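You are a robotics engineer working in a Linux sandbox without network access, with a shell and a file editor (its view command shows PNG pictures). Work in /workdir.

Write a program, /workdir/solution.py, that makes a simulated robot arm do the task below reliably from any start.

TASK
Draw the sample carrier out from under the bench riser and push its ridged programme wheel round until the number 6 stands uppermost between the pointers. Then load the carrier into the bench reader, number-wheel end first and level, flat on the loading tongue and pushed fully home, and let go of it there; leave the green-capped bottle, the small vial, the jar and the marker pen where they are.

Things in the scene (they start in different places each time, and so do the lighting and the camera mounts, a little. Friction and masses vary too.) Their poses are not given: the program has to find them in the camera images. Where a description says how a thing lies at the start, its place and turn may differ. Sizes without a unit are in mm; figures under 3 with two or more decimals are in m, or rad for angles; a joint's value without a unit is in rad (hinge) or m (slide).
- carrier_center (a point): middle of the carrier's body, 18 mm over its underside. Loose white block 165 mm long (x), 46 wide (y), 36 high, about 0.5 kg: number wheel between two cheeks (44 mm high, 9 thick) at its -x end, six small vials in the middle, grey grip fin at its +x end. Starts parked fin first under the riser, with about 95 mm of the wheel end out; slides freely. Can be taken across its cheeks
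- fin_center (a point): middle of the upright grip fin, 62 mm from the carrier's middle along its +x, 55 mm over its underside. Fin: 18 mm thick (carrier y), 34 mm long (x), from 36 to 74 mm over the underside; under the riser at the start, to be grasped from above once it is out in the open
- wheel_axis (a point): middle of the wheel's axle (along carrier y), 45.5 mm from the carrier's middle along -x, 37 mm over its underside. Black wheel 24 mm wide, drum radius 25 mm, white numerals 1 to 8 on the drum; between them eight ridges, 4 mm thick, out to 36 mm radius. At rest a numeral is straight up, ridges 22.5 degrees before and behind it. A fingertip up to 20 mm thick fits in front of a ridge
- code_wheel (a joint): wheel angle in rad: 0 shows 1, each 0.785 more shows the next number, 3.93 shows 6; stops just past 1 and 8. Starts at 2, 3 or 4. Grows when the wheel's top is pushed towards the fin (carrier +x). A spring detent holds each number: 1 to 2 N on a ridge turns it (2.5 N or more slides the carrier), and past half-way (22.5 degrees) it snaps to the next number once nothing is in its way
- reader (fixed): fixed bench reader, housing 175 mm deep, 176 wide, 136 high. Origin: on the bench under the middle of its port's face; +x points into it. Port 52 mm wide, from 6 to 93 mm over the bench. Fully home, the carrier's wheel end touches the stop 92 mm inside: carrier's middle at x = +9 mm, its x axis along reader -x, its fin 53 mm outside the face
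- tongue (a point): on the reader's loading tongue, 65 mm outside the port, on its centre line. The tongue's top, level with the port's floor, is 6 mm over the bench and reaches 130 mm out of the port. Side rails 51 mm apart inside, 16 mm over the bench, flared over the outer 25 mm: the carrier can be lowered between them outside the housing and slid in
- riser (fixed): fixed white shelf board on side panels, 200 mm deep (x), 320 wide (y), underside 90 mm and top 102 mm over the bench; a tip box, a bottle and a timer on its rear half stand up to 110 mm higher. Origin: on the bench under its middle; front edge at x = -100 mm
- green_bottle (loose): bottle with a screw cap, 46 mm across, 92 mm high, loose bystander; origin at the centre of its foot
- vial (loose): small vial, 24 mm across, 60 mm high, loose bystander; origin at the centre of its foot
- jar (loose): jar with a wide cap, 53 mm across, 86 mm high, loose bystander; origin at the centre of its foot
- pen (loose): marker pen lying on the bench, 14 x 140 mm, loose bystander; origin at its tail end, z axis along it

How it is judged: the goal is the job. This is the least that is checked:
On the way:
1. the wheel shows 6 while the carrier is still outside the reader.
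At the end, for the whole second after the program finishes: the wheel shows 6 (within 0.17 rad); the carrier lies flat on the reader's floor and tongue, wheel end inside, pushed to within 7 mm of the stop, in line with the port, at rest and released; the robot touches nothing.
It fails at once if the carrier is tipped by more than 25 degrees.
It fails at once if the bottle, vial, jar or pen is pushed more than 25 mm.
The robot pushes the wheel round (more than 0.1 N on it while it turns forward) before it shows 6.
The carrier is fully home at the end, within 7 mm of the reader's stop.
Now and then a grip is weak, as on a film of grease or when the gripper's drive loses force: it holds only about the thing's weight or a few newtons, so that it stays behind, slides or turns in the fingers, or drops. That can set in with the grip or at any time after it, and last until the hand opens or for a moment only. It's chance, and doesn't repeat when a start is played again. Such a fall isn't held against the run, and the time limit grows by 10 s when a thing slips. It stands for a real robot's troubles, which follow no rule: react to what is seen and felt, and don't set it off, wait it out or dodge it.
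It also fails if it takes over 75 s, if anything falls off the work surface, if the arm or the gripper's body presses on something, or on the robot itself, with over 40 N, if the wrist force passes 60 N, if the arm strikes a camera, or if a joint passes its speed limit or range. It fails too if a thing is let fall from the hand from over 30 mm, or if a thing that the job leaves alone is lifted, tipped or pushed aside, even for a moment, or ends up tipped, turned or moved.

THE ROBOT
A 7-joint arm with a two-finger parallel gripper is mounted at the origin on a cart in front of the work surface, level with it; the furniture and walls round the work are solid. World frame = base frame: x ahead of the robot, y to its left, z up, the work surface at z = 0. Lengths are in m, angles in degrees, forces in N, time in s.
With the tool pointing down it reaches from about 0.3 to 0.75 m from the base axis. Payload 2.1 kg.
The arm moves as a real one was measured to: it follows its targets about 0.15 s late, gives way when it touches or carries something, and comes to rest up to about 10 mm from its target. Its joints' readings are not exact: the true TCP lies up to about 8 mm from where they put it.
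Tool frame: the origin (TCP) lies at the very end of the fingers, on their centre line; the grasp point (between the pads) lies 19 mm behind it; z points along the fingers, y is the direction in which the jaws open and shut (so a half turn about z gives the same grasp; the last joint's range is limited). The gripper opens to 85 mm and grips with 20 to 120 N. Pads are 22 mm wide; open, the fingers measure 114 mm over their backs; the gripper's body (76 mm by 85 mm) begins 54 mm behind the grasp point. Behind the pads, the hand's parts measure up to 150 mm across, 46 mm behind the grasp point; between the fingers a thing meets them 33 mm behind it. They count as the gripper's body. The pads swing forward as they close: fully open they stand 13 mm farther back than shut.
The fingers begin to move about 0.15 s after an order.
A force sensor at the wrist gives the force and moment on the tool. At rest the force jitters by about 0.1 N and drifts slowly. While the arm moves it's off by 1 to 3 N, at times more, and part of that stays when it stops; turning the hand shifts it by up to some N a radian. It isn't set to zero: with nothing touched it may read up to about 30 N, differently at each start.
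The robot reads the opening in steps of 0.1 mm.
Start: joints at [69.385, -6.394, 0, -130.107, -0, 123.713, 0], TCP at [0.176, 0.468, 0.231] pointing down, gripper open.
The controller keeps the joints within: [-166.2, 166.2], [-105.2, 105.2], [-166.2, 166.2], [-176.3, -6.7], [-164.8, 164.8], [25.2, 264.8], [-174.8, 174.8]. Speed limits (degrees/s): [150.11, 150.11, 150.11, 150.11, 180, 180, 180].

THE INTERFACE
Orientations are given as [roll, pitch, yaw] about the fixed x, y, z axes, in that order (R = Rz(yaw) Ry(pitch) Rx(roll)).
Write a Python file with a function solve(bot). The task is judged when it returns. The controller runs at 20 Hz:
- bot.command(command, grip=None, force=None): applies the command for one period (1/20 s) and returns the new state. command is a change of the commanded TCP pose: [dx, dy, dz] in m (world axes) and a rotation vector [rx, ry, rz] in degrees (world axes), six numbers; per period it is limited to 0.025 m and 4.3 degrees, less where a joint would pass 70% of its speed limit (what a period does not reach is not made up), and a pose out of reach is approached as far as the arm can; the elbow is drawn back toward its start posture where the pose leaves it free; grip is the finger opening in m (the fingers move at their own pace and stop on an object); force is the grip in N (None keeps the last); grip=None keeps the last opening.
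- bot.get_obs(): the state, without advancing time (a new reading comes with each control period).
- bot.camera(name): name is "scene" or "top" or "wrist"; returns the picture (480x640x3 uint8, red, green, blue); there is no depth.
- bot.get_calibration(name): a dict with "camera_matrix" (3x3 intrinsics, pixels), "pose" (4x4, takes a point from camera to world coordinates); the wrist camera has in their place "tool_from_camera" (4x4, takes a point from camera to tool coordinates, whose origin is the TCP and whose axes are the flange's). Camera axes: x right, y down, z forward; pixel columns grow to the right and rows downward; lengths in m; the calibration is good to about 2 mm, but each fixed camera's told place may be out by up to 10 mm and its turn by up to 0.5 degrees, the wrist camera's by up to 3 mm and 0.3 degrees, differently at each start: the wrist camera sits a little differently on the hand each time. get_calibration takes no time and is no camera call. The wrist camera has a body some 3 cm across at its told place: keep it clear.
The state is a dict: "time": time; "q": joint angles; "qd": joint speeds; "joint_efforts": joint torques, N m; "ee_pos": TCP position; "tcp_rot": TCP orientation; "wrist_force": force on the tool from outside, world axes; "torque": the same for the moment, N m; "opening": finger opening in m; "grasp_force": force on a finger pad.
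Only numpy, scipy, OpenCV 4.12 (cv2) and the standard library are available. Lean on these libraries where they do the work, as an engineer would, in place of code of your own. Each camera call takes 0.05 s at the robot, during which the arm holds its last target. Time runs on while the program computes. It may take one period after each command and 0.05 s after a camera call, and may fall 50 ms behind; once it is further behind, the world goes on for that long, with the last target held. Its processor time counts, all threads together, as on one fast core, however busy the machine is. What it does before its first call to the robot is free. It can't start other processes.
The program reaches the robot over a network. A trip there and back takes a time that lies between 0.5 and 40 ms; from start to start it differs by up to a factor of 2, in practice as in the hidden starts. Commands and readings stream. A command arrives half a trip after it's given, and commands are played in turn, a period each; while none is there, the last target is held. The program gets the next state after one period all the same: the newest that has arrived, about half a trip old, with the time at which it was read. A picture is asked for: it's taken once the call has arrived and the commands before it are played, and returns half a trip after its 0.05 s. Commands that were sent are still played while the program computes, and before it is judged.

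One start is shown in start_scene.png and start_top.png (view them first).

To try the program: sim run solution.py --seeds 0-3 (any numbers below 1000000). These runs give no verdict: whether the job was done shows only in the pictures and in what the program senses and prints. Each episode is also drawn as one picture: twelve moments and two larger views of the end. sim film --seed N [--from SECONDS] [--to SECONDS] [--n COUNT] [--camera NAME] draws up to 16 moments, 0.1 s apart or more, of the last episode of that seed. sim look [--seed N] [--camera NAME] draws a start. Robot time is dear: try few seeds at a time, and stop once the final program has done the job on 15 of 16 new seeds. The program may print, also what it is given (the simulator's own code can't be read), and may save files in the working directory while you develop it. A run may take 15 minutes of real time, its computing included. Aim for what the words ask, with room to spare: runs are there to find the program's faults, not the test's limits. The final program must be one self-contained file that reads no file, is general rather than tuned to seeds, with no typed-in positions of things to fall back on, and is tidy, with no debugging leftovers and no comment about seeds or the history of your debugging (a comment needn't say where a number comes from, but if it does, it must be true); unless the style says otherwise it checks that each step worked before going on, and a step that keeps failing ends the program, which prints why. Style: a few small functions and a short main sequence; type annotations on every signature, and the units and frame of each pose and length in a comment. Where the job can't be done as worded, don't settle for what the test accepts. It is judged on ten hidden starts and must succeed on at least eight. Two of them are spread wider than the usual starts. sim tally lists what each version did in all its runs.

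View /workdir/start_scene.png

View /workdir/start_top.png

```bash
cd /workdir; ls -la; sim --help; nproc; python3 -c "import cv2,scipy,sys;print(cv2.__version__,scipy.__version__,sys.version)"; pip list 2>/dev/null
```

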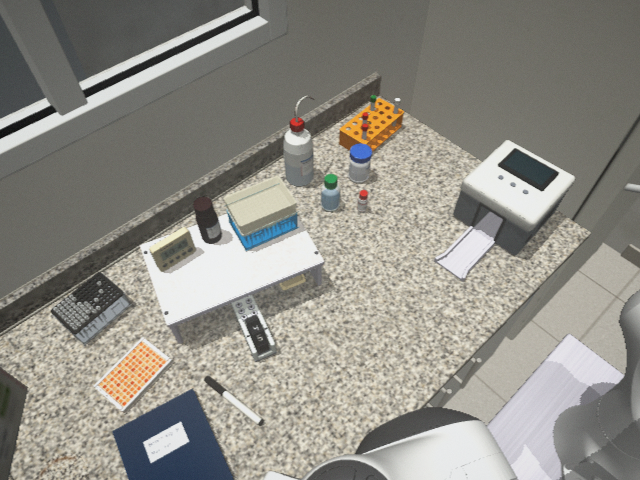

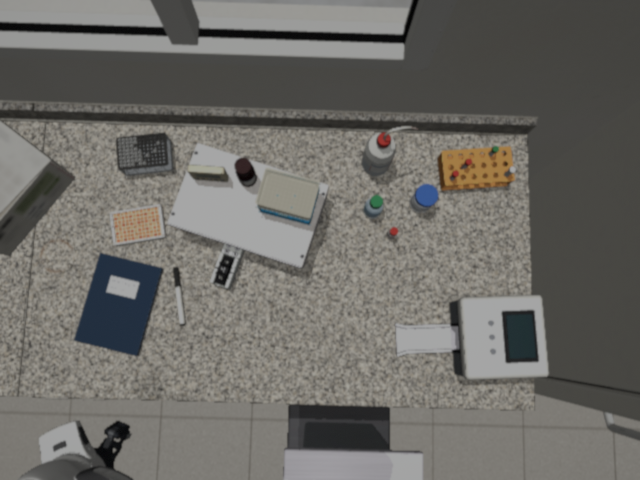

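```text
total 904
drwxr-xr-x  3 agent agent   4096 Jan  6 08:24 .
drwxr-xr-x 23 root  root    4096 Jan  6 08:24 ..
drwxr-xr-x  2 agent agent   4096 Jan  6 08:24 pics
-rw-r--r--  1 agent agent 564461 Jan  1  1970 start_scene.png
-rw-r--r--  1 agent agent 347441 Jan  1  1970 start_top.png
usage: sim [-h] {run,look,film,tally} ...

positional arguments:
  {run,look,film,tally}

options:
  -h, --help            show this help message and exit
4
4.12.0 1.16.1 3.13.15 (main, Aug  5 2026, 12:25:43) [GCC 15.3.0]
```

```bash
cd /workdir; sim run --help; sim look --help; sim film --help; sim tally --help; ls pics; python3 -c "import matplotlib" ; python3 -c "import numpy;print(numpy.__version__)"
```

```bash
cd /workdir; for s in 0 1 2 3 4 5; do sim look --seed $s --camera top; done; sim look --seed 0 --camera wrist; ls pics
```

```text
usage: sim run [-h] [--seeds SEEDS] [--film] program

positional arguments:
  program

options:
  -h, --help     show this help message and exit
  --seeds SEEDS
  --film
usage: sim look [-h] [--seed SEED] [--camera CAMERA]

options:
  -h, --help       show this help message and exit
  --seed SEED
  --camera CAMERA
usage: sim film [-h] [--seed SEED] [--from START] [--to STOP] [--n N]
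                [--camera CAMERA]

options:
  -h, --help       show this help message and exit
  --seed SEED
  --from START
  --to STOP
  --n N
  --camera CAMERA
usage: sim tally [-h] [program]

positional arguments:
  program

options:
  -h, --help  show this help message and exit
2.3.5
Traceback (most recent call last):
  File "<string>", line 1, in <module>
    import matplotlib
ModuleNotFoundError: No module named 'matplotlib'
```

```text
picture: /workdir/pics/look_1.png
picture: /workdir/pics/look_2.png
picture: /workdir/pics/look_3.png
picture: /workdir/pics/look_4.png
picture: /workdir/pics/look_5.png
picture: /workdir/pics/look_6.png
picture: /workdir/pics/look_7.png
look_1.png
look_2.png
look_3.png
look_4.png
look_5.png
look_6.png
look_7.png
```

```bash
cd /workdir; python3 -c "
import cv2,numpy as np
im=[cv2.imread(f'pics/look_{i}.png') for i in range(1,8)]
print([i.shape for i in im])
cv2.imwrite('m.png',np.vstack([np.hstack(im[0:3]),np.hstack(im[3:6])]))"
```

View /workdir/m.png

View /workdir/pics/look_7.png

```text
[(480, 640, 3), (480, 640, 3), (480, 640, 3), (480, 640, 3), (480, 640, 3), (480, 640, 3), (480, 640, 3)]
```

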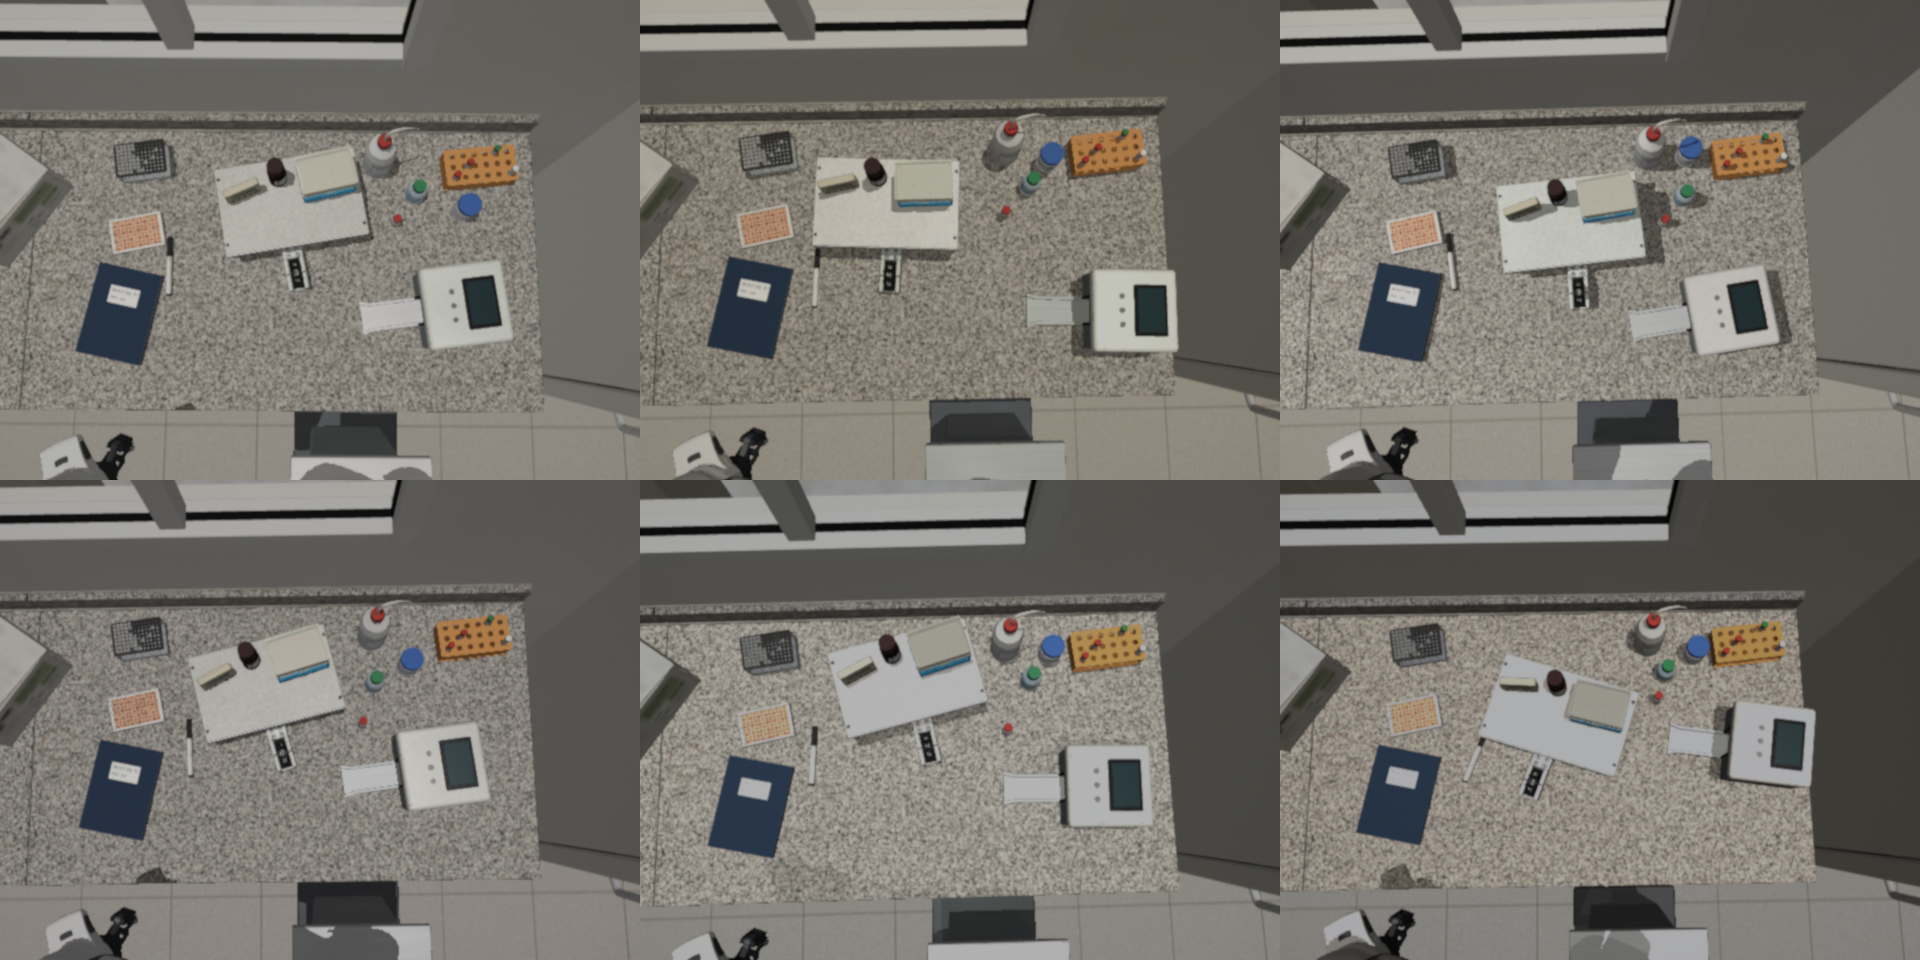

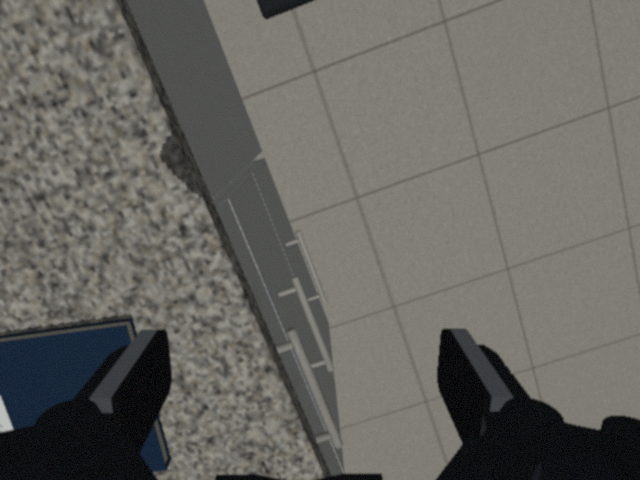

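```bash
cd /workdir; mkdir -p dev data; cat > dev/p0.py <<'E'
import numpy as np, cv2, pickle, time
def solve(bot):
    np.set_printoptions(precision=4,suppress=True)
    o=bot.get_obs(); print(o)
    d={}
    for n in ('scene','top','wrist'):
        c=bot.get_calibration(n); print(n,c); d[n]=(bot.camera(n),c)
    pickle.dump(d,open(f'/workdir/data/start_{int(time.time()*1000)}.pkl','wb'))
E
sim run dev/p0.py --seeds 0; ls data pics
```

```text
seed 0: ran (1.51 s)
  peaks (forces smoothed over 0.04 s; joint_speed as a share of its limit): {'wrist_N': 0.04, 'joint_speed': 0.0}
  printed:
    {'time': 0.0, 'q': array([  69.3838,   -6.4363,    0.0027, -130.1598,   -0.    ,  123.7028,
              0.0026]), 'qd': array([-0.0983, -0.0506, -0.0692,  0.0067,  0.0581,  0.1401,  0.0168]), 'joint_efforts': array([ -0.0177, -26.7321,  -0.09  ,  22.9248,   0.6604,   2.4245,
            -0.0122]), 'ee_pos': array([0.1759, 0.4677, 0.2313]), 'tcp_rot': array([179.9997,   0.0206,  69.3838]), 'wrist_force': array([  3.7639,   7.3184, -12.2638]), 'torque': array([ 0.1803, -0.2319, -0.0851]), 'grasp_force': 0.0, 'opening': 0.085386}
    scene {'camera_matrix': array([[504.9508,   0.    , 318.0572],
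           [  0.    , 504.9508, 242.6493],
           [  0.    ,   0.    ,   1.    ]]), 'pose': array([[-0.7072, -0.5676,  0.4216,  0.1505],
           [-0.7068,  0.5819, -0.4023,  0.4869],
           [-0.017 , -0.5824, -0.8127,  0.9046],
           [ 0.    ,  0.    ,  0.    ,  1.    ]])}
    top {'camera_matrix': array([[578.3574,   0.    , 317.6647],
           [  0.    , 578.3574, 247.0562],
           [  0.    ,   0.    ,   1.    ]]), 'pose': array([[-0.0002, -0.9888,  0.149 ,  0.4289],
           [-1.    , -0.    , -0.0018,  0.1031],
           [ 0.0018, -0.149 , -0.9888,  1.3653],
           [ 0.    ,  0.    ,  0.    ,  1.    ]])}
    wrist {'camera_matrix': array([[456.2402,   0.    , 313.4007],
           [  0.    , 456.2402, 242.9304],
           [  0.    ,   0.    ,   1.    ]]), 'tool_from_camera': array([[-0.0003,  0.9561,  0.2932, -0.0749],
           [-1.    , -0.0004,  0.0002, -0.0034],
           [ 0.0003, -0.2932,  0.9561, -0.1427],
           [ 0.    ,  0.    ,  0.    ,  1.    ]])}
1 run
data:
start_1799223959235.pkl

pics:
look_1.png
look_2.png
look_3.png
look_4.png
look_5.png
look_6.png
look_7.png
```

```bash
cd /workdir; mv data/start_*.pkl data/start0.pkl; cat > dev/v0.py <<'E'
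import pickle,cv2,numpy as np
d=pickle.load(open('data/start0.pkl','rb'))
im,c=d['top']
def ortho(im,K,T,z,x0,x1,y0,y1,res):
    xs=np.arange(x1,x0,-res); ys=np.arange(y1,y0,-res)
    X,Y=np.meshgrid(xs,ys,indexing='ij')
    P=np.stack([X,Y,np.full_like(X,z)],-1)
    Q=(P-T[:3,3])@T[:3,:3]; U=Q@K.T; U=(U[...,:2]/U[...,2:]).astype('f4')
    return cv2.remap(im,U[...,0],U[...,1],cv2.INTER_CUBIC)
a=ortho(im,c['camera_matrix'],c['pose'],0.04,0.3,0.8,-0.4,0.4,0.0005)
im,c=d['scene']
b=ortho(im,c['camera_matrix'],c['pose'],0.04,0.3,0.8,-0.4,0.4,0.0005)
cv2.imwrite('m.png',np.vstack([a,b])[...,::-1])
E
python3 dev/v0.py
```

View /workdir/m.png

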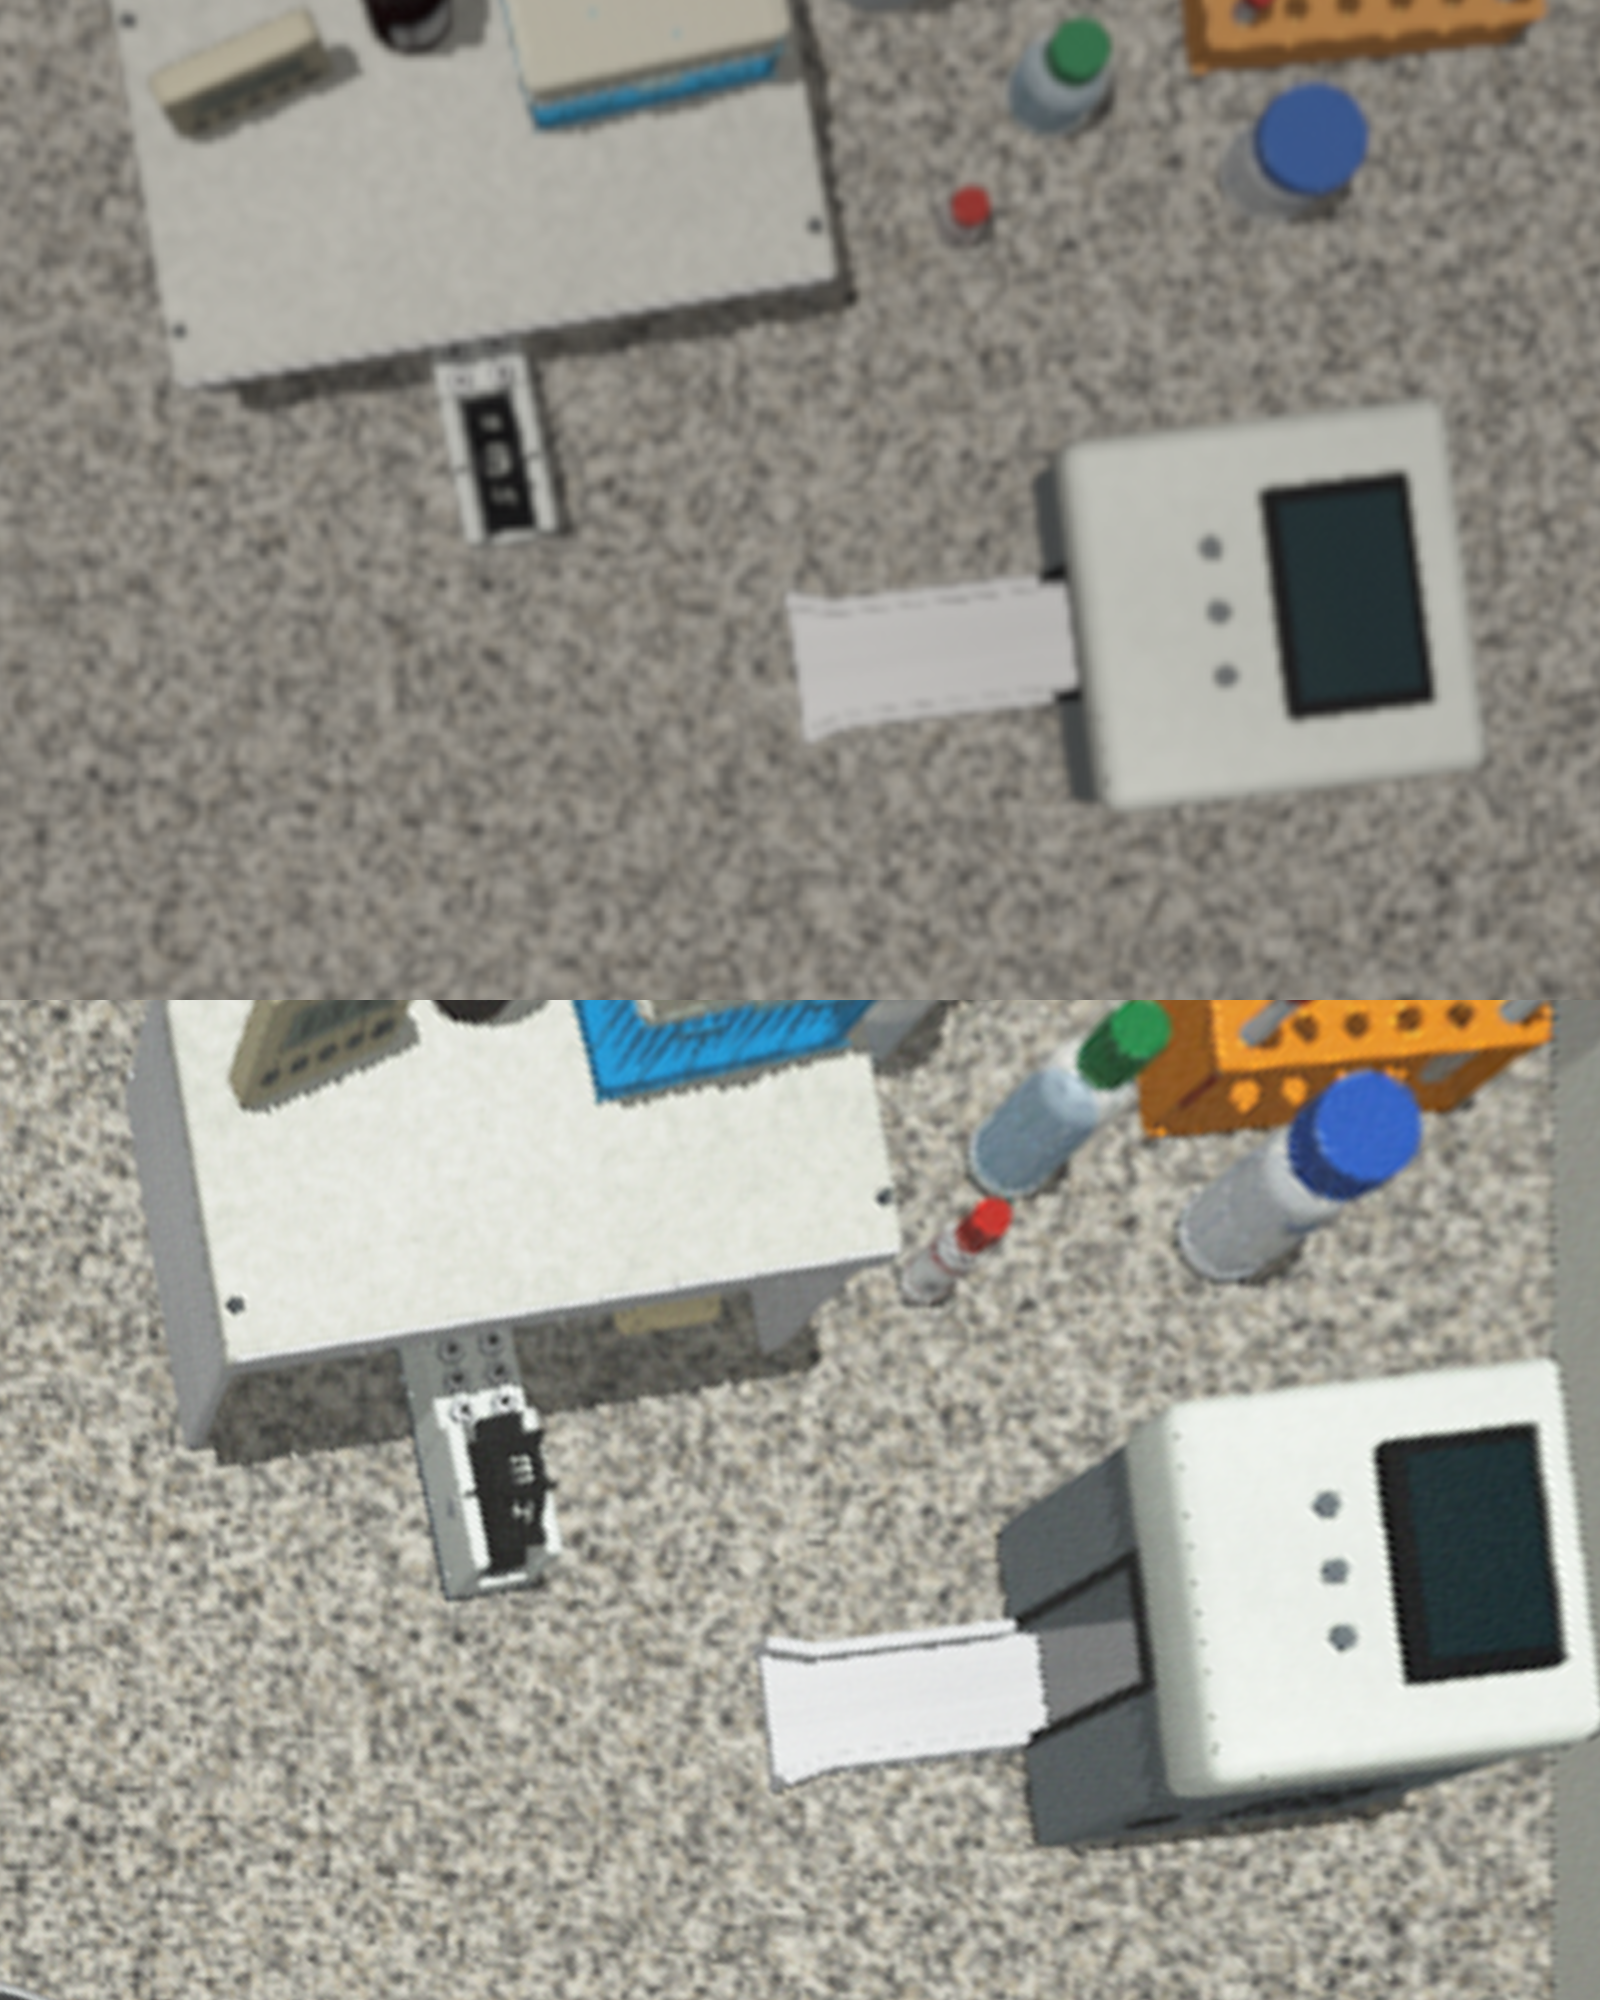

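```bash
cd /workdir; cat > dev/p1.py <<'E'
import numpy as np, cv2, pickle, time
from scipy.spatial.transform import Rotation as Rot
np.set_printoptions(precision=4,suppress=True,linewidth=200)
def solve(bot):
    o=bot.get_obs(); S=dict(p=o['ee_pos'].copy(),R=Rot.from_euler('xyz',o['tcp_rot'],degrees=True))
    log=[];pics=[]
    def step(p,R,grip=None,force=None):
        o=bot.command(np.r_[p-S['p'],(R*S['R'].inv()).as_rotvec(degrees=True)],grip,force)
        S['p']=p.copy();S['R']=R; log.append((p.copy(),R.as_euler('xyz',degrees=True),o)); return o
    def move(p,yaw,T,w=10,grip=None):
        p=np.array(p);p0=S['p'];R0=S['R'];R=Rot.from_euler('xyz',[180,0,yaw],degrees=True);rv=(R*R0.inv()).as_rotvec()
        n=int(T*20)
        for i in range(1,n+1):
            s=i/n;s=s*s*(3-2*s); o=step(p0+(p-p0)*s,Rot.from_rotvec(rv*s)*R0,grip)
        for i in range(w): o=step(p,R)
        print(round(o['time'],2),'err',(o['ee_pos']-p)*1e3,(Rot.from_euler('xyz',o['tcp_rot'],degrees=True)*R.inv()).as_rotvec(degrees=True),o['wrist_force'],o['opening'])
    def snap(n='wrist'):
        im=bot.camera(n); pics.append((n,im,bot.get_calibration(n),bot.get_obs()))
    w=np.array([.569,.151,0]);y=10;u=np.array([np.cos(np.radians(y)),np.sin(np.radians(y)),0]);Z=np.array([0,0,1.])
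    move(w+.16*Z,y,2.5);snap()
    move(w+.11*Z-.005*u,y,1);snap()
    move(w+.08*Z-.01*u,y,.7);snap()
    move(w+.02*Z-.01*u,y,1);snap()
    for i in range(20): o=step(S['p'],S['R'],0.0,60); 
    print(o);snap()
    w=w-.12*u
    move(w+.02*Z-.01*u,y,1.5);snap()
    move(w+.02*Z-.01*u,y,.5,grip=.085);snap()
    move(w+.10*Z,y,1);snap();snap('top');snap('scene')
    move(w+.10*Z+.03*u,y,.7,grip=0);snap()
    move(w+.085*Z-.02*u,y,.7,grip=0);snap()
    move(w+.12*Z+.107*u,y,1,grip=.05);snap()
    move(w+.09*Z+.107*u,y,1,grip=.05);snap()
    move(w+.05*Z+.107*u,y,1,grip=.05);snap()
    move(w+.16*Z+.06*u,y,1,grip=.085);snap()
    r=np.array([.48,-.12,0]);y=96;u=np.array([np.cos(np.radians(y)),np.sin(np.radians(y)),0])
    move(r+.16*Z+.12*u,y,2.5);snap()
    move(r+.08*Z+.16*u,y,1);snap()
    move(r+.08*Z+.11*u,y,1);snap()
    pickle.dump((log,pics),open('/workdir/data/p1.pkl','wb'))
E
sim run dev/p1.py --seeds 0; python3 -c "
import pickle,cv2,numpy as np
log,p=pickle.load(open('data/p1.pkl','rb'))
im=[x[1][...,::-1] for x in p if x[0]=='wrist']
im+=[im[0]*0]*(18-len(im))
cv2.imwrite('m.png',np.vstack([np.hstack(im[i:i+3]) for i in (0,3,6)]))
cv2.imwrite('m2.png',np.vstack([np.hstack(im[i:i+3]) for i in (9,12,15)]))"
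```

View /workdir/m.png

View /workdir/m2.png

```text
seed 0: ran (29.7 s)
  peaks (forces smoothed over 0.04 s; joint_speed as a share of its limit): {'wrist_N': 9.93, 'joint_speed': 0.34}
  printed:
    2.99 err [-1.1861 -1.3755 -0.5573] [-0.3182 -0.6164  1.0327] [  5.3929   5.7561 -12.2762] 0.085386
    4.56 err [-4.129  -0.2052  0.4729] [-0.0147  1.1465  0.6676] [  5.5554   6.0756 -12.3847] 0.085386
    5.83 err [-4.1919  0.5612  0.2708] [0.2378 1.2081 0.4881] [  5.4149   5.8649 -12.2032] 0.085386
    7.4 err [-6.0102 -0.5317  0.87  ] [0.0585 1.0685 0.4675] [  5.4059   5.9565 -12.2005] 0.085386
    {'time': 8.4667, 'q': array([  17.8245,   26.0062,   -2.767 , -121.1937,    2.7156,  146.1698,    2.5812]), 'qd': array([-0.6151, -0.0513,  0.5273, -0.0122, -0.4315, -0.0313,  0.3362]), 'joint_efforts': array([ -1.0647, -40.1954,   0.603 ,  19.2377,  -0.4103,   3.2896,   0.3859]), 'ee_pos': array([0.5535, 0.149 , 0.0211]), 'tcp_rot': array([-179.7848,    0.9955,   10.4785]), 'wrist_force': array([ 1.9893,  5.3933, -6.3476]), 'torque': array([-0.1016,  0.6921, -0.0532]), 'grasp_force': 63.694528341293335, 'opening': 0.045087}
    10.53 err [7.9978 2.018  0.0529] [0.2764 0.4555 0.4118] [10.5339  7.0059 -9.4642] 0.044954
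    11.6 err [-0.8693  0.1442 -4.5195] [0.0448 1.2771 0.3782] [  5.494    5.945  -12.3958] 0.08498700000000001
    13.17 err [ 2.5201  3.7759 -3.2006] [ 0.9332 -0.5393  0.503 ] [  5.5465   5.9857 -12.2376] 0.08498700000000001
    14.57 err [-0.4722  2.8289 -0.17  ] [ 0.933  -0.8318  0.2135] [  5.354    5.8606 -12.0857] 0.0
    15.84 err [-1.0431  1.3381 -3.0817] [0.2909 1.6    0.4219] [  5.6306   6.056  -12.4303] 0.0
    17.41 err [-0.6548  3.6041 -0.4828] [ 0.863  -0.8356 -0.4966] [  5.4095   5.9009 -12.2497] 0.050008000000000004
    18.98 err [-7.1779  1.3277  1.3107] [ 0.2736  1.0585 -0.5258] [  5.4188   5.8992 -12.2801] 0.050008000000000004
    20.55 err [-5.9163  0.9159  1.2749] [ 0.1102  1.1238 -0.5582] [  5.4101   5.8478 -12.2332] 0.050008000000000004
    22.12 err [ 3.4163  2.778  -2.459 ] [ 0.8169 -0.1486 -0.2106] [  5.5577   5.9245 -12.1525] 0.08498700000000001
    25.18 err [ 0.0913  3.6417 -3.2623] [ 0.6721  1.546  -1.0437] [  2.7626   7.3796 -12.2194] 0.08498700000000001
    26.75 err [-3.9117 -1.8726 -0.1056] [-0.0427  1.1536  0.8134] [  2.5702   7.1432 -12.1384] 0.08498700000000001
    28.32 err [-5.6616  1.5501  1.0542] [-0.0639  0.8863 -0.6566] [  2.5884   7.6188 -12.1899] 0.08498700000000001
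seed 0 drawn, picture: /workdir/pics/film_2_0.png
1 run
```

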